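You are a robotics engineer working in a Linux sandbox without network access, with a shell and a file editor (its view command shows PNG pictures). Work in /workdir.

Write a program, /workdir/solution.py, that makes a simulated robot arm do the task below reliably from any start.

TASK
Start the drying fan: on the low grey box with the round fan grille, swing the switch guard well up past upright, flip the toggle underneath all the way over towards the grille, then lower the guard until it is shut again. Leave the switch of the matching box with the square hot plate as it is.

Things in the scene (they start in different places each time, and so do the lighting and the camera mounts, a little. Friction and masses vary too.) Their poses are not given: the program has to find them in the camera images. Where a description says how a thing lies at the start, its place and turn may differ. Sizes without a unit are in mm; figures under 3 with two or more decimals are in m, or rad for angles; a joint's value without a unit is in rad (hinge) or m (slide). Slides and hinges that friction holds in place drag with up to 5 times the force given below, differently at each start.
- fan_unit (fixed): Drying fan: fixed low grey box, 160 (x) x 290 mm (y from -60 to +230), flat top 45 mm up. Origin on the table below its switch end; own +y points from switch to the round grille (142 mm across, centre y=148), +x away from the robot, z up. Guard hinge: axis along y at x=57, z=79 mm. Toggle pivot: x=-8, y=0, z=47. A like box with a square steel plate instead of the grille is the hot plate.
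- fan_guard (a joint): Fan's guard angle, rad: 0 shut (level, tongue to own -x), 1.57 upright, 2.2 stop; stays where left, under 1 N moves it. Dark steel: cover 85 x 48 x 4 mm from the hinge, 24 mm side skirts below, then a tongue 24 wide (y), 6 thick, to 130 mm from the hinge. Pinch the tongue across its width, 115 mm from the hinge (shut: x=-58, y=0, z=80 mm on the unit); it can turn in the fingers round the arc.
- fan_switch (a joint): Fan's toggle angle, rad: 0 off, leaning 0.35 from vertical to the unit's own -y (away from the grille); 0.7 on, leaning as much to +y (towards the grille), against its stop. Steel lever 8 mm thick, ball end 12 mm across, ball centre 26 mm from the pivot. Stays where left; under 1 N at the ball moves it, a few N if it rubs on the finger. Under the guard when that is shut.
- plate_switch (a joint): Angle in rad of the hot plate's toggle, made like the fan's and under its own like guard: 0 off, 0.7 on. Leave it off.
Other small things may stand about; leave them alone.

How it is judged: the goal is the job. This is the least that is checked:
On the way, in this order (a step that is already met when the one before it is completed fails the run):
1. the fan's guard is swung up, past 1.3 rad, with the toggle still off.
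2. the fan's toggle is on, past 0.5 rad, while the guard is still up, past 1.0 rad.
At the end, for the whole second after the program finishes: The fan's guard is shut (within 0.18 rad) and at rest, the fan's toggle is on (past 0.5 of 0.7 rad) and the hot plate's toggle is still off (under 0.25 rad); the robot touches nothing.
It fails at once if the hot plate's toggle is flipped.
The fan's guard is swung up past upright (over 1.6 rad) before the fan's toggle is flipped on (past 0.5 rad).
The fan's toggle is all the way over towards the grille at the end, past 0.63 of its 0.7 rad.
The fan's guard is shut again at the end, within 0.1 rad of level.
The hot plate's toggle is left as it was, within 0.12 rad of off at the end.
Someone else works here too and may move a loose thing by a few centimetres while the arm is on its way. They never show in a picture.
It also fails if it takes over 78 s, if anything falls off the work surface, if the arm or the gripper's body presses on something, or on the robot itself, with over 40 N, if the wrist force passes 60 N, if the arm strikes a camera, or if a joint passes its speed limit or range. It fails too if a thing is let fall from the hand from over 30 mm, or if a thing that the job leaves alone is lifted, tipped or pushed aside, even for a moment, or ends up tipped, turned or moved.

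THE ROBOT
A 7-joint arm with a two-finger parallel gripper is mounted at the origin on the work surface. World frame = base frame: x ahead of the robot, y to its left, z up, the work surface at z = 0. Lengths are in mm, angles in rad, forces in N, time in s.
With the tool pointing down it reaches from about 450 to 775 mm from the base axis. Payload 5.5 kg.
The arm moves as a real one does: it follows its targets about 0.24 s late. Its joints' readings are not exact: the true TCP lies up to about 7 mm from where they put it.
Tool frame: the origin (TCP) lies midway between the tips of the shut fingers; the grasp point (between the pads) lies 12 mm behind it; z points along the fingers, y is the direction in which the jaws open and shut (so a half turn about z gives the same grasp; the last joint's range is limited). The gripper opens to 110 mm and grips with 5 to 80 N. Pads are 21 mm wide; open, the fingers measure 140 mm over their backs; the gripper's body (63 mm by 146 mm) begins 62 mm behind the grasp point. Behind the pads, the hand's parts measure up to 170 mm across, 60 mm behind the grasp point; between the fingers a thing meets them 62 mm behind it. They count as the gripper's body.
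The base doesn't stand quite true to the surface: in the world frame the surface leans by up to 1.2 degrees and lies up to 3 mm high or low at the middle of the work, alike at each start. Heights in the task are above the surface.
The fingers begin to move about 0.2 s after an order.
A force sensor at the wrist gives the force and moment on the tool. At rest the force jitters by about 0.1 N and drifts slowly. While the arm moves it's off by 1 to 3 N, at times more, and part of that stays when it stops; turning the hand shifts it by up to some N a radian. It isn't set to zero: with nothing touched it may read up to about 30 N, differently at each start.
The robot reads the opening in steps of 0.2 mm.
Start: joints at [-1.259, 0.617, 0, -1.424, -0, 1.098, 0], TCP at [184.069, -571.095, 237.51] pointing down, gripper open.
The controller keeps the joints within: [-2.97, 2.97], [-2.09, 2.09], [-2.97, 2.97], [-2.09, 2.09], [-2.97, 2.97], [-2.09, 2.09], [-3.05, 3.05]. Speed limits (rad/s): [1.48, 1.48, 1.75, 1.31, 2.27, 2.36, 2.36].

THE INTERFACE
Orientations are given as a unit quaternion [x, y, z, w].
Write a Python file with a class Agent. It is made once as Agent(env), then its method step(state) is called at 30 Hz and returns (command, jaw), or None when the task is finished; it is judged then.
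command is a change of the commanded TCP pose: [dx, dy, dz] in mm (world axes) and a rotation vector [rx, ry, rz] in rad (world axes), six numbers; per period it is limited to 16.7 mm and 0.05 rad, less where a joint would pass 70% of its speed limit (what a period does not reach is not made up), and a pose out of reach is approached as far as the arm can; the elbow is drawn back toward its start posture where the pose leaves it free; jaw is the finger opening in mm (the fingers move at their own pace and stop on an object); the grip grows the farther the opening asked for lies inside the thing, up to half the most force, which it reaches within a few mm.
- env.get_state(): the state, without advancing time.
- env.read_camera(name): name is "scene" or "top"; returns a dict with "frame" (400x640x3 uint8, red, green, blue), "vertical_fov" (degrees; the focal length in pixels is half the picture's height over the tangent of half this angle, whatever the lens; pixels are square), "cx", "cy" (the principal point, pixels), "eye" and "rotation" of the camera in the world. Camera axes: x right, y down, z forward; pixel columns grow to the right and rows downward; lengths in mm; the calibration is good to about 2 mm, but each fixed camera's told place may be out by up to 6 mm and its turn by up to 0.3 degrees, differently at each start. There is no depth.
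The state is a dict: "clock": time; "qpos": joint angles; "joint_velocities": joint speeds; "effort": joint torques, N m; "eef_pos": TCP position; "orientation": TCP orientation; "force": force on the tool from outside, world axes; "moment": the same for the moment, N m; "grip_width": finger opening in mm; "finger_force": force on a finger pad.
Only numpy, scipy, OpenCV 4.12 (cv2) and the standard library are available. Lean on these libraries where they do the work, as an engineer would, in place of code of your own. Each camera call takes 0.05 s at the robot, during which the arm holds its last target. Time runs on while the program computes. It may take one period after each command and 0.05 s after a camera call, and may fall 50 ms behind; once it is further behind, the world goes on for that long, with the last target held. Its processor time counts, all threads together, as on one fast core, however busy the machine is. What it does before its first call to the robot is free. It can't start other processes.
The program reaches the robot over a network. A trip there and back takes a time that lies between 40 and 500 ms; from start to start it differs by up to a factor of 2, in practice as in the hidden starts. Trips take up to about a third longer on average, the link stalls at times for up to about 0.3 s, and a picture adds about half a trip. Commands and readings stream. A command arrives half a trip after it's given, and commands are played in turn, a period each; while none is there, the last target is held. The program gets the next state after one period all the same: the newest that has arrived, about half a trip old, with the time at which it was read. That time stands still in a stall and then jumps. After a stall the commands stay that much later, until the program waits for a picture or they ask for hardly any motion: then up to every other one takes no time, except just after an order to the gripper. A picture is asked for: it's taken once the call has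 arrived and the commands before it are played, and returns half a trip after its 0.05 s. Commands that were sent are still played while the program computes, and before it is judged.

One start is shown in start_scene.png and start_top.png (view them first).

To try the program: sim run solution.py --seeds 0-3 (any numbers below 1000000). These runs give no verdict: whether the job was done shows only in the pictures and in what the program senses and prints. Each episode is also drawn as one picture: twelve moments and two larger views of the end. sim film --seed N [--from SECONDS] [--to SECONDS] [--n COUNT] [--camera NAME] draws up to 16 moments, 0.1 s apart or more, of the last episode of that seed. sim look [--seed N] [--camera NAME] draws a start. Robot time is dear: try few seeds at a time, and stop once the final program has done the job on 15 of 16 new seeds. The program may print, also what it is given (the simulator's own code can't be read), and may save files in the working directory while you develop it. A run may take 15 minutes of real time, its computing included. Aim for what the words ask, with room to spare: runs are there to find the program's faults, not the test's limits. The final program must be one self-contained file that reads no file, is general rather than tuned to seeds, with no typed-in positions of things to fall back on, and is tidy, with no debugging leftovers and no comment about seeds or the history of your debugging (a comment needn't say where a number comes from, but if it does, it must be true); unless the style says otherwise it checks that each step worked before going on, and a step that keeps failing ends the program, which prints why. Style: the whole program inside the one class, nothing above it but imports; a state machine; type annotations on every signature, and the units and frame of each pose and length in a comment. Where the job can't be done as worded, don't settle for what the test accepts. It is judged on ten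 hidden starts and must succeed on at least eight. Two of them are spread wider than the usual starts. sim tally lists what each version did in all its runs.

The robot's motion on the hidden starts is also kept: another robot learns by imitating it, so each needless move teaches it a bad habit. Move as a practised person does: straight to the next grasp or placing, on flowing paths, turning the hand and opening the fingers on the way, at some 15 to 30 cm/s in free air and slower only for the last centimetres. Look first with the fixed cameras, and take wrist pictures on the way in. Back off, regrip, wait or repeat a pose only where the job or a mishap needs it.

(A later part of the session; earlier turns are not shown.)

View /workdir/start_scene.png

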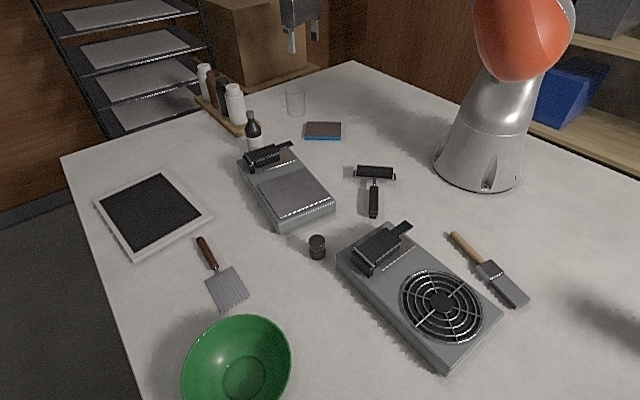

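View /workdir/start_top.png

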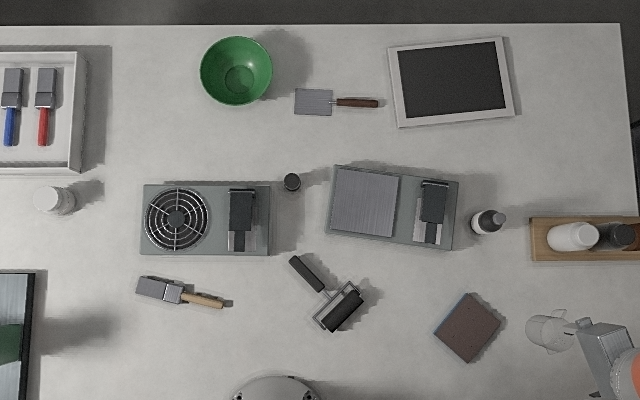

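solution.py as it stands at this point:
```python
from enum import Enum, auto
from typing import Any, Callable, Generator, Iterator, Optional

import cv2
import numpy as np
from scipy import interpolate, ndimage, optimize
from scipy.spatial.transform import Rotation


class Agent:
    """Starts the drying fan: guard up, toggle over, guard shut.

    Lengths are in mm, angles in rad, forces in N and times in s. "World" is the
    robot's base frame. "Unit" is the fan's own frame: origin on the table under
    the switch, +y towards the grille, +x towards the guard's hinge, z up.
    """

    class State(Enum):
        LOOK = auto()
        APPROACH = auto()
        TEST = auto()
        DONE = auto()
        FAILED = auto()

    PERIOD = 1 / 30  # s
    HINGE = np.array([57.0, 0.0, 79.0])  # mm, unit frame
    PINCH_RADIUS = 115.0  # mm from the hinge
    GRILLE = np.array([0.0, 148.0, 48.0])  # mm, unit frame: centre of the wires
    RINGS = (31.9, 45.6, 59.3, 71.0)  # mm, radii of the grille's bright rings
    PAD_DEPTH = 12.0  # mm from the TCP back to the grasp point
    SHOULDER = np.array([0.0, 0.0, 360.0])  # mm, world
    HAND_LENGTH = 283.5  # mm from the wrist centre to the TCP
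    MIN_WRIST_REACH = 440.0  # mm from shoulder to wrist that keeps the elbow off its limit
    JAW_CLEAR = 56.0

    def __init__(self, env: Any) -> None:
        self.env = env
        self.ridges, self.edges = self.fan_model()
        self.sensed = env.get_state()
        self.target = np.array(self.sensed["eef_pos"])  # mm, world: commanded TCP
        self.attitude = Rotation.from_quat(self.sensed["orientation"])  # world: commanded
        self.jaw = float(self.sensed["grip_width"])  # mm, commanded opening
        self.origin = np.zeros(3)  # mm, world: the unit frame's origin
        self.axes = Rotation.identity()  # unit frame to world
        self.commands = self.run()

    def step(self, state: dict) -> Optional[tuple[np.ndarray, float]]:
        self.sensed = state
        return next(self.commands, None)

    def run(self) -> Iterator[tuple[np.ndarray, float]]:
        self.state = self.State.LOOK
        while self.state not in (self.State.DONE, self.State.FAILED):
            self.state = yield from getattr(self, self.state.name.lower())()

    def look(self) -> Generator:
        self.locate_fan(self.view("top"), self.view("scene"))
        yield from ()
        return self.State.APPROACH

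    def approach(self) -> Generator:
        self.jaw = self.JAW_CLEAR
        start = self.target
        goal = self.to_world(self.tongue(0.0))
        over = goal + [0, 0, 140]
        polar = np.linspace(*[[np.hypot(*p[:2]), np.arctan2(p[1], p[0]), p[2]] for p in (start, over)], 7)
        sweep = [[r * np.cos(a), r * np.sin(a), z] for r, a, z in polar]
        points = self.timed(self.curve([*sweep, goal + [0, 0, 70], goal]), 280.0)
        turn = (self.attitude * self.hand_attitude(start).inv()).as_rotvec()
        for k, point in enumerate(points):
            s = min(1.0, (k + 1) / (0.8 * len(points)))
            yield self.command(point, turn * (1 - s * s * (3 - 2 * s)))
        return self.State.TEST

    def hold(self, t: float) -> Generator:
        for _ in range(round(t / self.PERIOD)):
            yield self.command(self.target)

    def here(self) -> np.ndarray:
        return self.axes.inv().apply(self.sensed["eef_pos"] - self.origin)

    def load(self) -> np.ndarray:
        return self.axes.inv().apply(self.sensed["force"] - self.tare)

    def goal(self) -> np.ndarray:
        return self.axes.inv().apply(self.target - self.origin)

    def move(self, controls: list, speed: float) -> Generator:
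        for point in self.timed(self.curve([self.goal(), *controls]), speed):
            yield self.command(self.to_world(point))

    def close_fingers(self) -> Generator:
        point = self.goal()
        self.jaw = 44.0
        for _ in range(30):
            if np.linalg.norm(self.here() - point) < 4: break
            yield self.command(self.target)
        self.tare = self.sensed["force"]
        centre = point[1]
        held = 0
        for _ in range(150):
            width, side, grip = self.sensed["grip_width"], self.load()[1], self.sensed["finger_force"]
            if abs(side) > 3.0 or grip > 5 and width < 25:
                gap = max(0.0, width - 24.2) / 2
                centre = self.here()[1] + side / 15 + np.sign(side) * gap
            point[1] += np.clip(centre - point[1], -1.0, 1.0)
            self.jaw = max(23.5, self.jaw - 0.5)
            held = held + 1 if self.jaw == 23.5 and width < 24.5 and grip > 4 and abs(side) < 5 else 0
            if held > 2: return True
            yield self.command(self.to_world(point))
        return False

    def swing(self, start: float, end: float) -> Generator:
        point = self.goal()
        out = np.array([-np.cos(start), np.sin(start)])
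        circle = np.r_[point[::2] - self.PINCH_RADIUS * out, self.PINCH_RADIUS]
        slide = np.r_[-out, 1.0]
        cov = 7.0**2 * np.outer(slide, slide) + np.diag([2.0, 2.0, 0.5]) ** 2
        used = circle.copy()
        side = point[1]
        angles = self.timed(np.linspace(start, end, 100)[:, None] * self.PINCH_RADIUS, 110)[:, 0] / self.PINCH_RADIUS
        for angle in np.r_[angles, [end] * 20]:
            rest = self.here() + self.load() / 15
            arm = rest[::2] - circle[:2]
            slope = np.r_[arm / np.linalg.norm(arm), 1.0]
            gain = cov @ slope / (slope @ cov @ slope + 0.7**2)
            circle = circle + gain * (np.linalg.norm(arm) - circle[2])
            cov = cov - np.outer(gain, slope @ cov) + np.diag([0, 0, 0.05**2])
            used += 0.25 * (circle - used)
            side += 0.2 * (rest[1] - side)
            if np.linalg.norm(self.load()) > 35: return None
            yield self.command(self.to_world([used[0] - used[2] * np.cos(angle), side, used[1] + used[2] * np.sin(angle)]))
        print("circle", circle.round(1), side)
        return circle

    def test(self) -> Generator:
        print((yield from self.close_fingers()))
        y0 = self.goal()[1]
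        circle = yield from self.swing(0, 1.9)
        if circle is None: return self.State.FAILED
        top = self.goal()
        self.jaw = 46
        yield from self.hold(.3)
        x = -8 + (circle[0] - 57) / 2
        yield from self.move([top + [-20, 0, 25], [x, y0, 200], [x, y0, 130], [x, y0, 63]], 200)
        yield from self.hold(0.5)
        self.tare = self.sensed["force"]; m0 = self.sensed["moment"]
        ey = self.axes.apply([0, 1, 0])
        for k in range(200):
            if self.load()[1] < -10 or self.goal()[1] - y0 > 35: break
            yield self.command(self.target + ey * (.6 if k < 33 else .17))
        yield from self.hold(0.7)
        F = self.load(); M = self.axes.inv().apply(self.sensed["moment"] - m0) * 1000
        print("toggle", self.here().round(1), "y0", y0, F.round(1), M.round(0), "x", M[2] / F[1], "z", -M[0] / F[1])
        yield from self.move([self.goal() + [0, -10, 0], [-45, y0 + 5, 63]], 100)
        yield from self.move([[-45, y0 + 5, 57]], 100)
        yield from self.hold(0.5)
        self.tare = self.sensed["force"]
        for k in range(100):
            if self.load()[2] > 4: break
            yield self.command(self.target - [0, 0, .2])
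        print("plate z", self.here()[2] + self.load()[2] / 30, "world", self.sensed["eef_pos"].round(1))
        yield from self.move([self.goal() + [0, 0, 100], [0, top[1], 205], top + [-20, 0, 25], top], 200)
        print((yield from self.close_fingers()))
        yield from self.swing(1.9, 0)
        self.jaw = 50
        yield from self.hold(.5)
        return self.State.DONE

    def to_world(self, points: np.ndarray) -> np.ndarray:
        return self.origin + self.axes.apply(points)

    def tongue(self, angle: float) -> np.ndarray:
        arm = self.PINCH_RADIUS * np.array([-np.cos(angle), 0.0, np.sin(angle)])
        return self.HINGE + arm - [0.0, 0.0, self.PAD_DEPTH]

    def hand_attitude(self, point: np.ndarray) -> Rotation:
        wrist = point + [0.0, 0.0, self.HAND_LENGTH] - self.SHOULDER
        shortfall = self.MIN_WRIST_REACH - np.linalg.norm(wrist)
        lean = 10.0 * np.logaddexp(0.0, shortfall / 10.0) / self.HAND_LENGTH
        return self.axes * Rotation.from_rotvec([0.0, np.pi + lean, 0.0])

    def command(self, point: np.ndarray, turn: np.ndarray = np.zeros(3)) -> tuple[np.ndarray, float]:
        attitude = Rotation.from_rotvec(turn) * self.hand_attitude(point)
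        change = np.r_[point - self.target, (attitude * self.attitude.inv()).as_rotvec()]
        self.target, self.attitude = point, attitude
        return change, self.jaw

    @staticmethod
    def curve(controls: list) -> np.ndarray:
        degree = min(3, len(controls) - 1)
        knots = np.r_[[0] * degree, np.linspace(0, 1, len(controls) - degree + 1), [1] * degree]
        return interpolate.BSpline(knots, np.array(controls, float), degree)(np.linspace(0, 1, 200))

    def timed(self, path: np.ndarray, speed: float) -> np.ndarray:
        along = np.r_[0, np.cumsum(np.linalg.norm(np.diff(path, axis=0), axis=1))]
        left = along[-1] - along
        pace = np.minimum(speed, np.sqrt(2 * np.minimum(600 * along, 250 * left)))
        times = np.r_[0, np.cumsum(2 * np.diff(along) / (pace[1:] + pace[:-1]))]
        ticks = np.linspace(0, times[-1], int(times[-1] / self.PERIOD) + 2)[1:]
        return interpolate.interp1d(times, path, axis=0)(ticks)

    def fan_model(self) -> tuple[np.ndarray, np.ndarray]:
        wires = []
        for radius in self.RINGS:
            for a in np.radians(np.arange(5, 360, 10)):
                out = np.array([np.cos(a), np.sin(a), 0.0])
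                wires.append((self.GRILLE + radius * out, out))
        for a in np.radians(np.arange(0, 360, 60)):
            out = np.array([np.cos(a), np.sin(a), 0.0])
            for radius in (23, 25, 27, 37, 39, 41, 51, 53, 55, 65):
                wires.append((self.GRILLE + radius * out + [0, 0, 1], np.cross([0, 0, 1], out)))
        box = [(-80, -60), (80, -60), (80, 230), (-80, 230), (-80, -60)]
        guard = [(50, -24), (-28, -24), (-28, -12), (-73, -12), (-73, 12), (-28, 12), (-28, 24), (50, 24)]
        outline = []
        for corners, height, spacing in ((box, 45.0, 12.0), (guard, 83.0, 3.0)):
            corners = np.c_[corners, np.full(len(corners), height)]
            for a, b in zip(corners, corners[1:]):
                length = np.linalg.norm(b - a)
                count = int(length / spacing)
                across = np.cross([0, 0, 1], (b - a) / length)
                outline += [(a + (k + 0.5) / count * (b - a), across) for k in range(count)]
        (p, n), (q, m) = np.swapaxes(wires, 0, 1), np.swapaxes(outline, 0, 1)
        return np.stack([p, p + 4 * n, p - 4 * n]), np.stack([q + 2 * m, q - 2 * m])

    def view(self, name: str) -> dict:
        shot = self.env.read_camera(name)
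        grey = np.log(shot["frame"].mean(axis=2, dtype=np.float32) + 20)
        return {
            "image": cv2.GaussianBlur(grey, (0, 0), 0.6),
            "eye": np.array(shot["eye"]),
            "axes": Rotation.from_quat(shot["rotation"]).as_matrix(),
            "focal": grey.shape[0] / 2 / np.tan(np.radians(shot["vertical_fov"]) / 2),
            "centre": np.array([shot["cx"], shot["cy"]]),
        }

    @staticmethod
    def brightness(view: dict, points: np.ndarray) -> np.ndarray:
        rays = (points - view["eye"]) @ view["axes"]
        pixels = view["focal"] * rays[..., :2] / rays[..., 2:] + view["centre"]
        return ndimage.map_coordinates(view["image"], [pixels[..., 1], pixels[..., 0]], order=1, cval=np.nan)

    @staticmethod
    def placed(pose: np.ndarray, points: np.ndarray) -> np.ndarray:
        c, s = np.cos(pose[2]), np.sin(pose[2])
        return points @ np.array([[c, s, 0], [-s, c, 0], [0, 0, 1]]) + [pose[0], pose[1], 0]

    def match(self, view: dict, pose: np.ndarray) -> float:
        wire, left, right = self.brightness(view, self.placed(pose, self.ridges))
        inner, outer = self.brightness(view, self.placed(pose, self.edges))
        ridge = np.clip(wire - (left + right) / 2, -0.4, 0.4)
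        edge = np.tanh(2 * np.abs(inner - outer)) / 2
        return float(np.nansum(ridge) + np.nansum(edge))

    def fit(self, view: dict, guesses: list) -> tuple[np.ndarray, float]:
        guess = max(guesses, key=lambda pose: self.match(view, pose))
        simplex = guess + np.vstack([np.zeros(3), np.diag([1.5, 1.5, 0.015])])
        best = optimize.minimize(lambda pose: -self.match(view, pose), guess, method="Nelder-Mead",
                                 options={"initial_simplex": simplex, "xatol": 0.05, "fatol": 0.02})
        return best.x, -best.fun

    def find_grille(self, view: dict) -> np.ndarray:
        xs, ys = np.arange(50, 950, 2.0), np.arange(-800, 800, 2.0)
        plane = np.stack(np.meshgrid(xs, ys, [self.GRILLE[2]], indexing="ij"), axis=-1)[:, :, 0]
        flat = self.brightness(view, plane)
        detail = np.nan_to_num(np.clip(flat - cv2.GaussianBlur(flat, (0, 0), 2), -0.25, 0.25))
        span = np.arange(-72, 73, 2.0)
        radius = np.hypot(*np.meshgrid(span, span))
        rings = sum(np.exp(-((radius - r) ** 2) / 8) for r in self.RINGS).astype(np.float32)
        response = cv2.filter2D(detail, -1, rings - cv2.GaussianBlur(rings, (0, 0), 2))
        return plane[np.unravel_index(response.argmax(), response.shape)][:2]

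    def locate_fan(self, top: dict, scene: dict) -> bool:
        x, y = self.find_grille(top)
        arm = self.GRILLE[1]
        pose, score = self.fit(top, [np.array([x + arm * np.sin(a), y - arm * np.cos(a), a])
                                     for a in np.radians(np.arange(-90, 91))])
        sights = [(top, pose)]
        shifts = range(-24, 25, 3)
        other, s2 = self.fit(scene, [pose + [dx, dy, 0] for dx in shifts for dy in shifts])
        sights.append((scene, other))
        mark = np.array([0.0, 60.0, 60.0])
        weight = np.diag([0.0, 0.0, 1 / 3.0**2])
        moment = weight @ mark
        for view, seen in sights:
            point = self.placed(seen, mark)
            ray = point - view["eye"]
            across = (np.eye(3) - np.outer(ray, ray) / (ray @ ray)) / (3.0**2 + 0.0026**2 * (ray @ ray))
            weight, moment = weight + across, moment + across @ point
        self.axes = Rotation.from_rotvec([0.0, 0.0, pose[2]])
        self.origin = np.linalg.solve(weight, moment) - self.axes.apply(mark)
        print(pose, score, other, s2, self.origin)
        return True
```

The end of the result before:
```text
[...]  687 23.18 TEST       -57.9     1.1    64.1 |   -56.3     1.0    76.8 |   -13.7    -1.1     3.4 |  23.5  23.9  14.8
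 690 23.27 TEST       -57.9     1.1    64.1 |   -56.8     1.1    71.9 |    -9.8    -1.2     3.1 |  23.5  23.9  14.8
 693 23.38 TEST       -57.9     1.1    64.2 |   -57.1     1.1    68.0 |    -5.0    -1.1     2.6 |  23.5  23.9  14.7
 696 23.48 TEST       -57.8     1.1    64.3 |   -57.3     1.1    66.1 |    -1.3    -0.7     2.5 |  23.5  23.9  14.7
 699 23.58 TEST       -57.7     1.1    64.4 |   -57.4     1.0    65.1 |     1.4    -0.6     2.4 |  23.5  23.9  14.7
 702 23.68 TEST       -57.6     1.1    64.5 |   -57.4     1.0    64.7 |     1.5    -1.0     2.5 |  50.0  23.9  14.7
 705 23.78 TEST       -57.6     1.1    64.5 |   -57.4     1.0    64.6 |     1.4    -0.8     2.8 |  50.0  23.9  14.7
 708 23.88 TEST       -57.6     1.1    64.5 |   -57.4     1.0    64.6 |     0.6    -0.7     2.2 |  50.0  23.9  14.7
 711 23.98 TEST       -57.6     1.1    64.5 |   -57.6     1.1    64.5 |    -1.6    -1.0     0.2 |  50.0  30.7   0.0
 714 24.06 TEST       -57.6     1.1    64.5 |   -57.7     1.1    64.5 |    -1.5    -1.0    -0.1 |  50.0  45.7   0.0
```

```bash
cd /workdir; python3 - <<'E'
s=open('solution.py').read()
a=s.index('        yield from self.move([self.goal() + [0, -10, 0]');b=s.index('    def to_world')
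s=s[:a]+'''        yield from self.move([self.goal() + [0, -10, 0], [-40, y0 + 9, 63]], 100)
        self.jaw = 0
        yield from self.hold(0.7)
        self.tare = self.sensed["force"]
        for k in range(200):
            if self.load()[0] < -2: break
            yield self.command(self.target + self.axes.apply([.15, 0, 0]))
        print("ball x", self.here()[0] + self.load()[0] / 20 + 16.5, self.load())
        yield from self.move([[-45, y0 + 9, 63], [-45, y0 + 9, 56]], 100)
        yield from self.hold(0.5)
        self.tare = self.sensed["force"]
        for k in range(200):
            if self.load()[2] > 2: break
            yield self.command(self.target - [0, 0, .13])
        print("plate z", self.here()[2] + self.load()[2] / 30, "world", self.sensed["eef_pos"].round(1))
        yield from self.move([self.goal() + [0, 0, 10]], 200)
        return self.State.DONE

'''+s[b:]
open('exp.py','w').write(s+open('devtail.py').read())
E
sim run exp.py --seeds 0,5,9,8
```

```text
seed 0: ran (25.2 s, 0.07 s of it while the program computed)
  peaks (forces smoothed over 0.04 s; joint_speed as a share of its limit): {'wrist_N': 49.17, 'joint_speed': 0.53}
  printed:
    [ 5.18431610e+02 -3.47544813e+02 -2.72773842e-01] 116.87388610839844 [ 5.05909304e+02 -3.55110353e+02 -2.72228149e-01] 73.74867248535156 [ 512.65952437 -348.30615465    2.35093686]
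    True
    circle [ 50.6  65.3 108.3] 1.8354081097863353
    toggle [-11.2  26.5  63.1] y0 1.0264033057670878 [  0.7 -20.9  -3.5] [-4143.  -146.   -95.] x 4.55784724979716 z -198.56142644479237
    ball x -4.799992956152721 [-2.77654088  0.03422469  1.27882874]
    plate z 48.12165171921197 world [ 472.  -326.5   50.4]
    log 3
seed 5: ran (25.55 s, 0.1 s of it while the program computed)
  peaks (forces smoothed over 0.04 s; joint_speed as a share of its limit): {'wrist_N': 32.24, 'joint_speed': 0.42}
  printed:
    [ 5.38559424e+02  1.62158885e+02 -2.46045542e-01] 108.10568237304688 [ 5.39489823e+02  1.59476604e+02 -2.23070296e-01] 68.18949890136719 [5.38371897e+02 1.60655579e+02 2.71248524e-01]
    True
    circle [ 49.2  63.4 107.5] 2.639617410581606
    toggle [-11.9  27.1  62.9] y0 1.9865449020654797 [ -0.2 -20.9   8.6] [-4364.    10.   -64.] x 3.04222726005912 z -208.85885683290667
    ball x -7.909412956312476 [-3.07963362 -0.10663224  0.83099205]
    plate z 50.11715578567294 world [497.4 182.3  50.2]
    log 2
seed 9: ran (26.59 s, 0.08 s of it while the program computed)
  peaks (forces smoothed over 0.04 s; joint_speed as a share of its limit): {'wrist_N': 35.8, 'joint_speed': 0.51}
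  printed:
    [5.10598244e+02 2.77171497e+02 4.23040577e-01] 112.55903625488281 [4.98461859e+02 2.76258976e+02 4.29860618e-01] 91.91085052490234 [504.35146792 275.97057741   2.12121264]
    True
    circle [ 52.6  66.9 110.4] 2.453910319529934
    toggle [-10.2  25.7  62.9] y0 -0.3429729987933136 [  0.3 -20.9   1.5] [-4237.   -48.   -16.] x 0.7634990994613517 z -202.5501814229296
    ball x -7.885192937271679 [-2.79194554 -0.03948904  1.13800899]
    plate z 47.74802363040483 world [459.7 265.4  49.6]
    log 5
seed 8: ran (24.41 s)
  peaks (forces smoothed over 0.04 s; joint_speed as a share of its limit): {'wrist_N': 34.48, 'joint_speed': 0.45}
  printed:
    [ 344.97111216 -387.05709696   -0.58970286] 124.02114868164062 [ 347.62633302 -386.63847402   -0.59007237] 63.51654052734375 [ 3.46049437e+02 -3.87432356e+02 -3.39151610e-01]
    True
    circle [ 54.5  67.4 112.6] 1.5559168288926701
    toggle [-9.1 27.3 63.1] y0 1.0458093745529469 [  0.1 -29.4  -4.2] [-5.813e+03 -0.000e+00  5.000e+00] x -0.18131015844655762 z -197.61619993190007
    ball x -7.987725811930481 [-2.16847801 -0.147554    0.48230583]
    plate z 47.74712305119163 world [ 314.2 -354.    47.3]
    log 4
seed 0 drawn, picture: /workdir/pics/film_18_0.png
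seed 5 drawn, picture: /workdir/pics/film_18_5.png
seed 8 drawn, picture: /workdir/pics/film_18_8.png
seed 9 drawn, picture: /workdir/pics/film_18_9.png
4 run
```

```bash
cd /workdir; cat > arc.py <<'E'
import pickle,sys,numpy as np
for k in sys.argv[1:]:
    log,_=pickle.load(open('logs/%03d.pkl'%int(k),'rb'));o=log[1]['origin'];A=log[1]['axes']
    print('log',k);last=-1;f0=None
    for l in log:
        s=l['st'];p=(s['eef_pos']-o)@A
        if 32<s['grip_width']<40 and s['finger_force']<.1 and l['jaw']<44: f0=s['force']
        if f0 is not None and s['grip_width']<25 and s['finger_force']>3:
            f=(s['force']-f0)@A;v=p[::2]-[57,67];a=np.arctan2(v[1],-v[0]);n=v/np.linalg.norm(v);t=np.array([n[1],-n[0]])
            if abs(a-last)>.13: last=a;print('  t %.2f a %.2f r %.1f fr %5.1f ft %5.1f fy %5.1f y %.1f  r_rest %.1f grip %.1f'%(s['clock'],a,np.linalg.norm(v),f[::2]@n,f[::2]@t,f[1],p[1],np.linalg.norm(v)+f[::2]@n/15,s['finger_force']))
E
python3 arc.py 2 3 4 5
```

```text
log 2
  t 6.61 a 0.00 r 115.0 fr   1.7 ft  -1.1 fy  11.8 y 0.7  r_rest 115.2 grip 5.9
  t 7.47 a 0.13 r 114.4 fr  -5.2 ft  -2.4 fy  -0.7 y 2.0  r_rest 114.1 grip 8.6
  t 7.64 a 0.28 r 113.8 fr -10.5 ft  -2.4 fy  -1.9 y 2.0  r_rest 113.1 grip 7.7
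  t 7.81 a 0.43 r 113.2 fr -12.4 ft  -2.3 fy  -1.5 y 1.9  r_rest 112.3 grip 7.4
  t 8.01 a 0.59 r 111.9 fr  -2.8 ft  -1.6 fy  -0.4 y 1.8  r_rest 111.7 grip 7.2
  t 8.18 a 0.72 r 110.4 fr   9.1 ft  -0.7 fy  -1.4 y 1.8  r_rest 111.0 grip 7.2
  t 8.34 a 0.88 r 108.8 fr   5.0 ft  -1.3 fy  -0.4 y 1.9  r_rest 109.1 grip 7.3
  t 8.47 a 1.01 r 107.8 fr  -8.8 ft  -1.8 fy   1.0 y 1.8  r_rest 107.2 grip 7.6
  t 8.61 a 1.15 r 107.0 fr -12.8 ft  -2.3 fy   2.6 y 1.8  r_rest 106.2 grip 8.1
  t 8.78 a 1.30 r 105.8 fr  -1.4 ft  -0.8 fy   2.0 y 2.0  r_rest 105.7 grip 9.1
  t 8.93 a 1.43 r 104.0 fr   9.7 ft  -1.3 fy   0.9 y 2.1  r_rest 104.7 grip 11.0
  t 9.11 a 1.59 r 102.1 fr   2.8 ft  -2.2 fy   2.4 y 2.3  r_rest 102.3 grip 11.9
  t 9.31 a 1.74 r 101.0 fr   2.2 ft  -2.7 fy   3.0 y 2.4  r_rest 101.2 grip 7.7
  t 20.77 a -0.05 r 81.2 fr   6.5 ft   3.5 fy   0.3 y 11.0  r_rest 81.6 grip 3.2
log 3
  t 4.72 a -0.00 r 115.1 fr   0.6 ft   1.6 fy   7.6 y 0.4  r_rest 115.1 grip 3.8
  t 5.48 a 0.14 r 114.5 fr  -4.5 ft  -3.7 fy   0.1 y 1.0  r_rest 114.2 grip 14.8
  t 5.65 a 0.29 r 113.9 fr  -7.0 ft  -3.2 fy   0.8 y 1.1  r_rest 113.4 grip 14.4
  t 5.82 a 0.44 r 113.3 fr  -7.2 ft  -2.8 fy   0.6 y 1.0  r_rest 112.8 grip 14.0
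  t 5.98 a 0.57 r 112.5 fr   2.6 ft  -2.1 fy   1.7 y 1.1  r_rest 112.7 grip 13.9
  t 6.15 a 0.71 r 111.5 fr  13.7 ft  -2.1 fy   2.6 y 1.1  r_rest 112.4 grip 13.9
  t 6.31 a 0.87 r 110.4 fr   8.7 ft  -3.0 fy   2.2 y 1.1  r_rest 110.9 grip 14.0
  t 6.45 a 1.01 r 109.7 fr  -5.1 ft  -3.3 fy   2.5 y 1.2  r_rest 109.4 grip 14.4
  t 6.62 a 1.18 r 109.2 fr  -5.3 ft  -3.5 fy   2.4 y 1.3  r_rest 108.9 grip 15.0
  t 6.78 a 1.32 r 108.3 fr   8.7 ft  -3.5 fy   3.0 y 1.3  r_rest 108.8 grip 15.8
  t 6.95 a 1.47 r 106.9 fr  11.3 ft  -3.6 fy   3.9 y 1.4  r_rest 107.7 grip 16.1
  t 7.12 a 1.63 r 105.8 fr   2.2 ft  -4.0 fy   3.8 y 1.5  r_rest 106.0 grip 16.2
  t 7.32 a 1.78 r 105.3 fr  -4.7 ft  -3.3 fy   2.1 y 1.7  r_rest 105.0 grip 15.9
  t 19.62 a -0.05 r 78.1 fr   6.2 ft   4.0 fy   0.5 y 10.1  r_rest 78.5 grip 3.2
  t 23.12 a -0.18 r 103.8 fr   0.6 ft  10.2 fy   1.0 y 10.0  r_rest 103.8 grip 4.9
log 4
  t 4.41 a -0.00 r 115.0 fr  -0.1 ft   1.0 fy   5.9 y 0.2  r_rest 115.0 grip 3.1
  t 5.48 a 0.14 r 115.0 fr   3.3 ft  -3.5 fy  -0.4 y 1.0  r_rest 115.2 grip 16.7
  t 5.65 a 0.28 r 114.8 fr   5.6 ft  -3.7 fy  -0.8 y 1.0  r_rest 115.2 grip 16.8
  t 5.81 a 0.43 r 114.6 fr   5.1 ft  -3.1 fy   0.6 y 1.0  r_rest 115.0 grip 16.9
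  t 5.95 a 0.57 r 114.5 fr   3.9 ft  -3.2 fy  -0.6 y 0.9  r_rest 114.8 grip 17.1
  t 6.12 a 0.73 r 114.4 fr   4.1 ft  -3.5 fy  -0.9 y 0.9  r_rest 114.7 grip 17.3
  t 6.28 a 0.88 r 114.2 fr   8.1 ft  -4.3 fy  -0.0 y 0.8  r_rest 114.8 grip 17.5
  t 6.45 a 1.03 r 113.8 fr  10.7 ft  -3.8 fy   1.6 y 0.9  r_rest 114.5 grip 17.5
  t 6.62 a 1.19 r 113.4 fr   6.2 ft  -3.9 fy   3.4 y 0.9  r_rest 113.8 grip 17.4
  t 6.78 a 1.35 r 113.2 fr   2.2 ft  -3.4 fy   2.5 y 1.0  r_rest 113.3 grip 17.3
  t 6.92 a 1.48 r 113.0 fr   2.0 ft  -3.6 fy   2.8 y 1.0  r_rest 113.1 grip 17.3
  t 7.08 a 1.63 r 112.6 fr   5.5 ft  -2.7 fy   3.2 y 1.2  r_rest 113.0 grip 17.4
  t 7.28 a 1.78 r 112.3 fr   6.0 ft  -2.2 fy   2.8 y 1.3  r_rest 112.7 grip 17.5
  t 19.11 a -0.05 r 81.3 fr   6.5 ft   4.2 fy  -0.3 y 10.1  r_rest 81.7 grip 3.2
  t 22.52 a -0.19 r 103.8 fr   0.5 ft  15.7 fy   0.7 y 10.1  r_rest 103.9 grip 7.5
log 5
  t 6.97 a -0.00 r 115.1 fr   0.2 ft   0.3 fy  -2.8 y -0.2  r_rest 115.1 grip 13.5
  t 7.61 a 0.15 r 114.7 fr  -0.1 ft  -3.9 fy   1.8 y -0.3  r_rest 114.7 grip 16.7
  t 7.78 a 0.29 r 114.4 fr  -0.2 ft  -3.9 fy   2.6 y -0.2  r_rest 114.4 grip 16.8
  t 7.95 a 0.45 r 114.1 fr  -0.4 ft  -3.9 fy   3.5 y -0.1  r_rest 114.0 grip 16.9
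  t 8.11 a 0.60 r 113.7 fr   4.6 ft  -4.2 fy   4.4 y 0.1  r_rest 114.0 grip 17.0
  t 8.28 a 0.75 r 113.1 fr  10.7 ft  -4.0 fy   4.1 y 0.3  r_rest 113.8 grip 17.0
  t 8.44 a 0.90 r 112.4 fr   8.1 ft  -4.8 fy   4.6 y 0.5  r_rest 113.0 grip 17.2
  t 8.58 a 1.05 r 112.1 fr   1.7 ft  -4.7 fy   5.8 y 0.7  r_rest 112.2 grip 17.3
  t 8.72 a 1.18 r 111.9 fr  -1.1 ft  -4.1 fy   6.3 y 0.9  r_rest 111.8 grip 17.4
  t 8.88 a 1.33 r 111.4 fr   2.6 ft  -3.2 fy   5.9 y 1.2  r_rest 111.6 grip 17.5
  t 9.05 a 1.48 r 110.6 fr   4.8 ft  -4.4 fy   5.1 y 1.6  r_rest 110.9 grip 17.6
  t 9.22 a 1.64 r 109.8 fr   3.4 ft  -4.0 fy   5.3 y 1.8  r_rest 110.0 grip 17.7
  t 9.41 a 1.78 r 109.3 fr  -1.9 ft  -4.0 fy   4.7 y 2.1  r_rest 109.2 grip 18.0
  t 21.14 a -0.05 r 81.2 fr   5.8 ft   3.8 fy   0.3 y 8.7  r_rest 81.6 grip 3.1
  t 24.57 a -0.19 r 103.9 fr  -0.2 ft   7.2 fy  -0.0 y 8.7  r_rest 103.8 grip 3.7
```

```bash
cd /workdir; cat > solution.py <<'E'
from collections import Counter
from enum import Enum, auto
from typing import Any, Generator, Optional

import cv2
import numpy as np
from scipy import interpolate, ndimage, optimize
from scipy.spatial.transform import Rotation


class Agent:
    """Starts the drying fan: guard up, toggle over, guard shut.

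    Lengths are in mm, angles in rad, forces in N and times in s. "World" is the
    robot's base frame. "Unit" is the fan's own frame: origin on the table under
    the switch, +y towards the grille, +x towards the guard's hinge, z up.

    Each state is a generator that yields one command a period, checks its own
    outcome and returns the next state.
    """

    class State(Enum):
        LOOK = auto()
        APPROACH = auto()
        PINCH = auto()
        RAISE_GUARD = auto()
        REACH_TOGGLE = auto()
        FLIP_TOGGLE = auto()
        REACH_GUARD = auto()
        LOWER_GUARD = auto()
        SEAT_GUARD = auto()
        REGRIP = auto()
        LEAVE = auto()
        DONE = auto()

    Command = tuple[np.ndarray, float]  # TCP change (mm and rad, world axes), jaw opening (mm)
    Motion = Generator[Command, None, None]
    CheckedMotion = Generator[Command, None, bool]
    Stage = Generator[Command, None, State]

    # The fan
    HINGE = np.array([57.0, 0.0, 79.0])  # mm, unit frame
    GRILLE = np.array([0.0, 148.0, 48.0])  # mm, unit frame: centre of the wires
    RINGS = (31.9, 45.6, 59.3, 71.0)  # mm, radii of the grille's bright rings
    TONGUE_WIDTH = 24.0  # mm
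    PAD_AT_TOGGLE_ON = np.array([-8.0, 2.2, 65.0])  # mm, unit frame: tip of the pushing pad

    # The robot
    PERIOD = 1 / 30  # s
    SHOULDER = np.array([0.0, 0.0, 360.0])  # mm, world
    HAND_LENGTH = 283.5  # mm from the wrist centre to the TCP
    PAD_DEPTH = 12.0  # mm from the TCP back to the grasp point
    WRIST_REACH = (440.0, 770.0)  # mm from shoulder to wrist, clear of the elbow's limits
    SIDE_STIFFNESS = 20.0  # N/mm of sideways flex that the joint readings miss

    # The plan
    PINCH_RADIUS = 118.0  # mm from the hinge to the grasp point, guard shut
    ARC_TIGHTENING = 3.5  # mm/rad that the arc loses as the tongue turns in the pads
    OPEN_ANGLE = 1.9  # rad of the guard
    JAW_WIDE = 56.0  # mm, clears the guard's cover
    JAW_TOGGLE = 46.0  # mm, straddles the toggle
    JAW_PINCH = 23.5  # mm, a light grip in which the tongue can turn
    FORCE_LIMIT = 50.0  # N
    MAX_TRIES = 3

    def __init__(self, env: Any) -> None:
        self.env = env
        self.wire_probes, self.edge_probes = self.fan_model()
        self.sensed = env.get_state()
        self.target = np.array(self.sensed["eef_pos"])  # mm, world: commanded TCP
        self.attitude = Rotation.from_quat(self.sensed["orientation"])  # tool to world, commanded
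        self.jaw = float(self.sensed["grip_width"])  # mm, commanded opening
        self.tare = np.array(self.sensed["force"])  # N, world: reading with nothing touched
        self.origin = np.zeros(3)  # mm, world: the unit frame's origin
        self.axes = Rotation.identity()  # unit to world
        self.guard_angle = 0.0  # rad, where the guard was left
        self.guard_grip = np.zeros(3)  # mm, unit frame: TCP that held the open guard
        self.centre_line = 0.0  # mm, unit frame: y of the shut tongue, as felt
        self.toggle_lift = 0.0  # mm added to the height of the push
        self.pinch_slack = 10.0  # mm that the tongue may lie off the middle of the jaws
        self.toggle_on = False
        self.mishaps: Counter[str] = Counter()
        self.state = self.State.LOOK
        self.commands = self.run()

    def step(self, state: dict) -> Optional[Command]:
        self.sensed = state
        if np.linalg.norm(self.load()) > self.FORCE_LIMIT:
            print(f"Stopped: unexpected force on the hand in {self.state.name}.")
            return None
        return next(self.commands, None)

    # ------------------------------------------------------------ state machine

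    def run(self) -> Motion:
        stages = {
            self.State.LOOK: self.look,
            self.State.APPROACH: self.approach,
            self.State.PINCH: self.pinch,
            self.State.RAISE_GUARD: self.raise_guard,
            self.State.REACH_TOGGLE: self.reach_toggle,
            self.State.FLIP_TOGGLE: self.flip_toggle,
            self.State.REACH_GUARD: self.reach_guard,
            self.State.LOWER_GUARD: self.lower_guard,
            self.State.SEAT_GUARD: self.seat_guard,
            self.State.REGRIP: self.regrip,
            self.State.LEAVE: self.leave,
        }
        while self.state is not self.State.DONE:
            self.state = yield from stages[self.state]()

    def retry(self, mishap: str, again: State, give_up: State = State.LEAVE) -> State:
        """The state to go on with after a failed check."""
        self.mishaps[mishap] += 1
        if self.mishaps[mishap] < self.MAX_TRIES:
            print(f"Trying again: {mishap}.")
            return again
        print(f"Giving up after {self.MAX_TRIES} tries: {mishap}.")
        return give_up

    def look(self) -> Stage:
        found = self.locate_fan(self.view("top"), self.view("scene"))
        yield self.stay()
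        if not found:
            return self.retry("the fan was not seen", self.State.LOOK, self.State.DONE)
        return self.State.APPROACH

    def approach(self) -> Stage:
        """One sweep over the clutter and down astride the tongue, turning on the way."""
        self.jaw = self.JAW_WIDE
        goal = self.to_world(self.tongue(0.0))  # mm, world
        sweep = np.linspace(self.target, goal + [0.0, 0.0, 130.0], 7)  # mm, world
        radii = np.linalg.norm(sweep[:, :2], axis=1, keepdims=True)  # mm from the base axis
        sweep[:, :2] *= np.maximum(1.0, min(470.0, radii[-1, 0]) / radii)
        turn = (self.attitude * self.hand_attitude(self.target).inv()).as_rotvec()  # rad, world
        path = self.curve([*sweep, goal + [0.0, 0.0, 65.0], goal])
        points = self.timed(path, 280.0, least_time=1.5 * np.linalg.norm(turn))
        for k, point in enumerate(points, start=1):
            share = min(1.0, k / (0.85 * len(points)))
            yield self.command(point, turn * (1 + np.cos(np.pi * share)) / 2)
        return self.State.PINCH

    def pinch(self) -> Stage:
        """Close gently on the tongue, moving over to it when one pad touches first."""
        if not (yield from self.arrive()):
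            return self.retry("the hand did not reach the tongue", self.State.REGRIP)
        self.tare = np.array(self.sensed["force"])
        self.jaw = self.TONGUE_WIDTH + 2 * self.pinch_slack
        point = self.aim()  # mm, unit frame
        middle = point[1]  # mm, unit frame: y of the tongue
        steady = empty = 0  # periods
        for _ in range(self.periods(5.0)):
            width, side = self.sensed["grip_width"], self.load()[1]
            if abs(side) > 3.0:
                gap = max(0.0, width - self.TONGUE_WIDTH) / 2  # mm
                middle = self.here()[1] + side / self.SIDE_STIFFNESS + np.sign(side) * gap
            point[1] += np.clip(middle - point[1], -1.0, 1.0)
            if width - self.jaw < 6.5 or self.jaw < self.TONGUE_WIDTH + 3.0 < width - 12.0:
                self.jaw = max(self.JAW_PINCH, self.jaw - 0.5)
            steady = steady + 1 if self.holding() and abs(side) < 5.0 else 0
            empty = empty + 1 if width < self.TONGUE_WIDTH and not self.holding() else 0
            if steady > 2:
                if self.guard_angle == 0.0:
                    self.centre_line = point[1]
                self.pinch_slack = 1.0
                return self.State.LOWER_GUARD if self.toggle_on else self.State.RAISE_GUARD
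            if empty > 10:
                self.origin[2] -= 6.0
                break
            yield self.command(self.to_world(point))
        return self.retry("the fingers missed the tongue", self.State.REGRIP)

    def raise_guard(self) -> Stage:
        if not (yield from self.swing(self.OPEN_ANGLE)):
            return self.retry("the tongue slipped out on the way up", self.State.REGRIP)
        self.guard_grip = self.aim()
        yield from self.release(self.JAW_TOGGLE)
        return self.State.REACH_TOGGLE

    def reach_toggle(self) -> Stage:
        """Over the guard's skirts and down with the toggle between the open fingers."""
        x, _, z = self.PAD_AT_TOGGLE_ON  # mm, unit frame
        y = self.centre_line + 2.0  # mm, unit frame
        start = self.aim()  # mm, unit frame
        way = [[x, y, start[2] + 25.0]]
        if start[0] > self.HINGE[0]:
            way = [start + [-20.0, 0.0, 20.0], *way, [x, y, 130.0]]
        else:
            way = [start + [0.0, -3.0, 30.0], *way]
        yield from self.move([*way, [x, y, z + self.toggle_lift]], 220.0)
        if abs(self.sensed["grip_width"] - self.JAW_TOGGLE) > 2.0:
            return self.retry("the fingers did not open round the toggle", self.State.REACH_TOGGLE)
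        return self.State.FLIP_TOGGLE

    def flip_toggle(self) -> Stage:
        """Push the toggle over with the inside of one pad until its stop is felt."""
        stop = self.centre_line + self.PAD_AT_TOGGLE_ON[1] + self.JAW_TOGGLE / 2  # mm, unit y of TCP
        point = self.aim()  # mm, unit frame
        for _ in range(self.periods(6.0)):
            resistance = -self.load()[1]
            reached = self.here()[1] - stop  # mm
            if resistance > 15.0 and reached < -4.0:
                self.toggle_lift += 6.0
                return self.retry("the toggle did not give", self.State.REACH_TOGGLE)
            if reached > -4.0 and (resistance > 15.0 or resistance > 8.0 and point[1] > stop + 1.5):
                self.toggle_on = True
                return self.State.REACH_GUARD
            if reached > 7.0:
                break
            if point[1] < stop:
                point[1] += np.clip(4.0 * (stop - point[1]), 6.0, 30.0) * self.PERIOD
            elif point[1] - self.here()[1] < 2.5:
                point[1] += 6.0 * self.PERIOD
            yield self.command(self.to_world(point))
        self.toggle_lift -= 6.0
        return self.retry("the toggle's stop was not felt", self.State.REACH_TOGGLE)

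    def reach_guard(self) -> Stage:
        start, grip = self.aim(), self.guard_grip  # mm, unit frame
        yield from self.move([start + [0.0, -8.0, 0.0], start + [0.0, -12.0, 60.0],
                              [start[0], grip[1], grip[2] + 25.0],
                              grip + [-20.0, 0.0, 20.0], grip], 220.0)
        return self.State.PINCH

    def lower_guard(self) -> Stage:
        if not (yield from self.swing(0.0)):
            return self.retry("the tongue slipped out on the way down", self.State.REGRIP)
        return self.State.SEAT_GUARD

    def seat_guard(self) -> Stage:
        """Go on down until the guard's stop is felt; the light grip bounds the force."""
        level = self.tongue(0.0)[2]  # mm, unit frame
        point = self.aim()  # mm, unit frame
        for _ in range(self.periods(3.0)):
            if not self.holding():
                break
            if self.load()[2] > 7.5 and self.here()[2] < level + 3.0:
                print("The fan is on and its guard is shut.")
                return self.State.LEAVE
            point[2] = max(point[2] - 8.0 * self.PERIOD, level - 11.0)
            yield self.command(self.to_world(point))
        return self.retry("the guard's stop was not felt", self.State.REGRIP)

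    def regrip(self) -> Stage:
        """Let go and stand astride the tongue again, where the guard was left."""
        yield from self.release(self.JAW_WIDE)
        self.pinch_slack = 10.0
        goal = self.tongue(self.guard_angle) + [0.0, self.aim()[1], 0.0]  # mm, unit frame
        yield from self.move([(self.aim() + goal) / 2 + [0.0, 0.0, 10.0], goal], 100.0)
        return self.State.PINCH

    def leave(self) -> Stage:
        yield from self.release(self.JAW_WIDE)
        yield from self.move([self.aim() + [0.0, 0.0, 70.0]], 200.0)
        yield from self.arrive()
        return self.State.DONE

    # ------------------------------------------------------------------ motions

    def swing(self, end: float) -> CheckedMotion:
        """Carry the tongue round the hinge to the guard angle `end`; False if it is lost."""
        start = self.guard_angle
        give = self.aim() - self.tongue(start)  # mm, unit frame: departure from the planned arc
        lengths = np.linspace(start, end, 100)[:, None] * self.PINCH_RADIUS  # mm along the arc
        for angle in self.timed(lengths, 120.0)[:, 0] / self.PINCH_RADIUS:
            x, _, z = self.here() + [0.0, 0.0, self.PAD_DEPTH] - self.HINGE  # mm from the hinge
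            if not self.holding():
                lag = np.copysign(0.1, end - start)  # rad by which a lost tongue trails the pads
                self.guard_angle = float(np.clip(np.arctan2(z, -x) - lag, 0.0, self.OPEN_ANGLE))
                return False
            outward, load = np.array([x, 0.0, z]) / np.hypot(x, z), self.load()
            give += (0.1 * (load @ outward) * outward + [0.0, 0.2 * load[1], 0.0]) * self.PERIOD
            yield self.command(self.to_world(self.tongue(angle) + give))
        self.guard_angle = end
        return end == 0.0 or (yield from self.arrive()) and self.holding()

    def release(self, opening: float) -> Motion:
        """Open the jaws to `opening` (mm) and give the fingers time to start."""
        self.jaw = opening
        for _ in range(self.periods(0.2)):
            yield self.stay()

    def arrive(self) -> CheckedMotion:
        """Let the arm catch up; if it does not, command onward from where it stands."""
        for _ in range(self.periods(2.0)):
            if np.linalg.norm(self.here() - self.aim()) < 4.0:
                return True
            yield self.stay()
        self.target = np.array(self.sensed["eef_pos"])
        self.attitude = Rotation.from_quat(self.sensed["orientation"])
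        return False

    def move(self, controls: list, speed: float) -> Motion:
        """Follow a smooth curve shaped by `controls` (mm, unit frame) at `speed` (mm/s)."""
        for point in self.timed(self.curve([self.aim(), *controls]), speed):
            yield self.command(self.to_world(point))

    def command(self, point: np.ndarray, turn: Optional[np.ndarray] = None) -> Command:
        """Send the TCP to `point` (mm, world), `turn` (rad, world) off its working attitude."""
        attitude = self.hand_attitude(point)
        if turn is not None:
            attitude = Rotation.from_rotvec(turn) * attitude
        change = np.r_[point - self.target, (attitude * self.attitude.inv()).as_rotvec()]
        self.target, self.attitude = point, attitude
        return change, self.jaw

    def stay(self) -> Command:
        return np.zeros(6), self.jaw

    def hand_attitude(self, point: np.ndarray) -> Rotation:
        """Tool to world at `point` (mm, world): down, leaning only at the ends of the reach."""
        reach = np.linalg.norm(point + [0.0, 0.0, self.HAND_LENGTH] - self.SHOULDER)  # mm
        excess = np.array([self.WRIST_REACH[0] - reach, reach - self.WRIST_REACH[1]])  # mm
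        near, far = 10.0 * np.logaddexp(0.0, excess / 10.0)
        return self.axes * Rotation.from_rotvec([0.0, np.pi + (near - far) / self.HAND_LENGTH, 0.0])

    def tongue(self, angle: float) -> np.ndarray:
        """The TCP (mm, unit frame) that holds the tongue at the given guard angle."""
        radius = self.PINCH_RADIUS - self.ARC_TIGHTENING * angle  # mm
        arm = radius * np.array([-np.cos(angle), 0.0, np.sin(angle)])
        return self.HINGE + arm - [0.0, 0.0, self.PAD_DEPTH]

    @staticmethod
    def curve(controls: list) -> np.ndarray:
        """Points of a B-spline from the first control point to the last (mm, their frame)."""
        degree = min(3, len(controls) - 1)
        knots = np.r_[[0] * degree, np.linspace(0, 1, len(controls) - degree + 1), [1] * degree]
        return interpolate.BSpline(knots, np.array(controls, float), degree)(np.linspace(0, 1, 200))

    def timed(self, path: np.ndarray, speed: float, least_time: float = 0.0) -> np.ndarray:
        """One point of `path` (mm) a period, at up to `speed` (mm/s), easing off and in."""
        along = np.r_[0.0, np.cumsum(np.linalg.norm(np.diff(path, axis=0), axis=1))]  # mm
        if along[-1] < 0.1:
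            return path[-1:]
        pace = np.minimum(speed, np.sqrt(2 * np.minimum(600.0 * along, 300.0 * (along[-1] - along))))
        times = np.r_[0.0, np.cumsum(2 * np.diff(along) / (pace[1:] + pace[:-1]))]
        ticks = np.linspace(0.0, times[-1], self.periods(max(times[-1], least_time)) + 1)[1:]
        return interpolate.interp1d(times, path, axis=0)(ticks)

    def periods(self, seconds: float) -> int:
        return int(np.ceil(seconds / self.PERIOD))

    # ------------------------------------------------------------------ sensing

    def to_world(self, point: np.ndarray) -> np.ndarray:
        """From the unit frame to the world (mm)."""
        return self.origin + self.axes.apply(point)

    def aim(self) -> np.ndarray:
        """The commanded TCP (mm, unit frame)."""
        return self.axes.apply(self.target - self.origin, inverse=True)

    def here(self) -> np.ndarray:
        """The measured TCP (mm, unit frame)."""
        return self.axes.apply(self.sensed["eef_pos"] - self.origin, inverse=True)

    def load(self) -> np.ndarray:
        """The outside force on the hand (N, unit frame)."""
        return self.axes.apply(self.sensed["force"] - self.tare, inverse=True)

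    def holding(self) -> bool:
        """Whether the pads press on something as wide as the tongue."""
        return (abs(self.sensed["grip_width"] - self.TONGUE_WIDTH) < 0.7
                and self.sensed["finger_force"] > 2.0)

    # ------------------------------------------------------------------- vision

    def locate_fan(self, top: dict, scene: dict) -> bool:
        """Set the unit frame from the two views; False if the fan is not recognised."""
        x, y = self.find_grille(top)
        arm = self.GRILLE[1]  # mm from the origin to the grille
        pose, score = self.fit(top, [np.array([x + arm * np.sin(yaw), y - arm * np.cos(yaw), yaw])
                                     for yaw in np.radians(np.arange(-90, 91))])
        if score < 80.0:
            return False
        sightings = [(top, pose)]
        shifts = range(-24, 25, 3)  # mm, world
        other, score = self.fit(scene, [pose + [dx, dy, 0.0] for dx in shifts for dy in shifts])
        if score > 45.0 and abs(other[2] - pose[2]) < 0.04:
            sightings.append((scene, other))

        # Weighted intersection of the sight lines to one point and the nominal surface.
        mark = np.array([0.0, 60.0, 60.0])  # mm, unit frame
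        weight = np.diag([0.0, 0.0, 1 / 3.0**2])
        weighted = weight @ mark
        for view, seen in sightings:
            point = self.placed(seen, mark)  # mm, world
            ray = point - view["eye"]  # mm, world
            variance = 3.0**2 + 0.0026**2 * (ray @ ray)  # mm², from the camera's place and turn
            across = (np.eye(3) - np.outer(ray, ray) / (ray @ ray)) / variance
            weight, weighted = weight + across, weighted + across @ point
        self.axes = Rotation.from_rotvec([0.0, 0.0, pose[2]])
        self.origin = np.linalg.solve(weight, weighted) - self.axes.apply(mark)
        return True

    def find_grille(self, view: dict) -> np.ndarray:
        """The x and y (mm, world) at which the view best shows the grille's rings."""
        xs, ys = np.arange(50.0, 950.0, 2.0), np.arange(-800.0, 800.0, 2.0)  # mm, world
        plane = np.stack(np.meshgrid(xs, ys, self.GRILLE[2:], indexing="ij"), axis=-1)[:, :, 0]
        flat = self.brightness(view, plane)
        detail = np.nan_to_num(np.clip(flat - cv2.GaussianBlur(flat, (0, 0), 2), -0.25, 0.25))
        span = np.arange(-72.0, 73.0, 2.0)  # mm from the grille's centre
        radius = np.hypot(*np.meshgrid(span, span))
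        rings = sum(np.exp(-((radius - r) ** 2) / 8) for r in self.RINGS).astype(np.float32)
        response = cv2.filter2D(detail, -1, rings - cv2.GaussianBlur(rings, (0, 0), 2))
        return plane[np.unravel_index(response.argmax(), response.shape)][:2]

    def fit(self, view: dict, guesses: list) -> tuple[np.ndarray, float]:
        """Refine the best of the guessed poses (x, y in mm, yaw; world) and give its score."""
        guess = max(guesses, key=lambda pose: self.match(view, pose))
        simplex = guess + np.vstack([np.zeros(3), np.diag([1.5, 1.5, 0.015])])
        best = optimize.minimize(lambda pose: -self.match(view, pose), guess, method="Nelder-Mead",
                                 options={"initial_simplex": simplex, "xatol": 0.05, "fatol": 0.02})
        return best.x, -best.fun

    def match(self, view: dict, pose: np.ndarray) -> float:
        """How well bright wires and outlines fit the fan at `pose` (x, y in mm, yaw; world)."""
        wire, left, right = self.brightness(view, self.placed(pose, self.wire_probes))
        inner, outer = self.brightness(view, self.placed(pose, self.edge_probes))
        ridges = np.clip(wire - (left + right) / 2, -0.4, 0.4)
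        edges = np.tanh(2 * np.abs(inner - outer)) / 2
        return float(np.nansum(ridges) + np.nansum(edges))

    def fan_model(self) -> tuple[np.ndarray, np.ndarray]:
        """Points (mm, unit frame) on and beside the wires, and either side of the outlines."""
        up = np.array([0.0, 0.0, 1.0])
        wires, outline = [], []  # pairs of a point and the direction across its line
        for angle in np.radians(np.arange(5, 360, 10)):
            out = np.array([np.cos(angle), np.sin(angle), 0.0])
            wires += [(self.GRILLE + radius * out, out) for radius in self.RINGS]
        for angle in np.radians(np.arange(0, 360, 60)):
            out = np.array([np.cos(angle), np.sin(angle), 0.0])
            wires += [(self.GRILLE + radius * out + up, np.cross(up, out))
                      for radius in (23, 25, 27, 37, 39, 41, 51, 53, 55, 65)]
        box = [(-80, -60), (80, -60), (80, 230), (-80, 230), (-80, -60)]
        guard = [(50, -24), (-28, -24), (-28, -12), (-73, -12), (-73, 12), (-28, 12), (-28, 24), (50, 24)]
        for shape, height, spacing in ((box, 45.0, 12.0), (guard, 83.0, 3.0)):
            corners = np.c_[shape, np.full(len(shape), height)]
            for a, b in zip(corners, corners[1:]):
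                length = np.linalg.norm(b - a)
                count = int(length / spacing)
                across = np.cross(up, (b - a) / length)
                outline += [(a + (k + 0.5) / count * (b - a), across) for k in range(count)]
        (p, n), (q, m) = np.swapaxes(wires, 0, 1), np.swapaxes(outline, 0, 1)
        return np.stack([p, p + 4 * n, p - 4 * n]), np.stack([q + 2 * m, q - 2 * m])

    def view(self, camera: str) -> dict:
        """A picture as log brightness, with its pinhole camera."""
        shot = self.env.read_camera(camera)
        grey = np.log(shot["frame"].mean(axis=2, dtype=np.float32) + 20)
        return {
            "image": cv2.GaussianBlur(grey, (0, 0), 0.6),
            "eye": np.array(shot["eye"]),  # mm, world
            "axes": Rotation.from_quat(shot["rotation"]).as_matrix(),  # camera to world
            "focal": grey.shape[0] / 2 / np.tan(np.radians(shot["vertical_fov"]) / 2),  # pixels
            "centre": np.array([shot["cx"], shot["cy"]]),  # pixels
        }

    @staticmethod
    def brightness(view: dict, points: np.ndarray) -> np.ndarray:
        """What the view shows at `points` (mm, world); NaN outside the picture."""
        rays = (points - view["eye"]) @ view["axes"]  # mm, camera frame
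        pixels = view["focal"] * rays[..., :2] / rays[..., 2:] + view["centre"]
        return ndimage.map_coordinates(view["image"], [pixels[..., 1], pixels[..., 0]],
                                       order=1, cval=np.nan)

    @staticmethod
    def placed(pose: np.ndarray, points: np.ndarray) -> np.ndarray:
        """Unit-frame `points` (mm) in the world, for a fan at `pose` (x, y in mm, yaw; world)."""
        turn = Rotation.from_rotvec([0.0, 0.0, pose[2]]).as_matrix()
        return points @ turn.T + [pose[0], pose[1], 0.0]
E
python3 - <<'E'
s=open('/workdir/solution.py').read()
s=s.replace("if width - self.jaw < 6.5 or self.jaw < self.TONGUE_WIDTH + 3.0 < width - 12.0:","if min(width, opening) - self.jaw < 6.5:")
s=s.replace("        self.jaw = self.TONGUE_WIDTH + 2 * self.pinch_slack\n","        self.jaw = opening = self.TONGUE_WIDTH + 2 * self.pinch_slack  # mm\n")
open('/workdir/solution.py','w').write(s)
E
cat solution.py devtail.py > dev.py; sim run dev.py --seeds 2,5; ls logs
```

```text
seed 2: ran (19.54 s, 0.14 s of it while the program computed)
  peaks (forces smoothed over 0.04 s; joint_speed as a share of its limit): {'wrist_N': 26.18, 'joint_speed': 0.52}
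  printed:
    The fan is on and its guard is shut.
    log 6
seed 5: ran (21.51 s, 0.12 s of it while the program computed)
  peaks (forces smoothed over 0.04 s; joint_speed as a share of its limit): {'wrist_N': 20.5, 'joint_speed': 0.47}
  printed:
    The fan is on and its guard is shut.
    log 7
seed 2 drawn, picture: /workdir/pics/film_20_2.png
seed 5 drawn, picture: /workdir/pics/film_20_5.png
2 run
000.pkl
001.pkl
002.pkl
003.pkl
004.pkl
005.pkl
006.pkl
007.pkl
```

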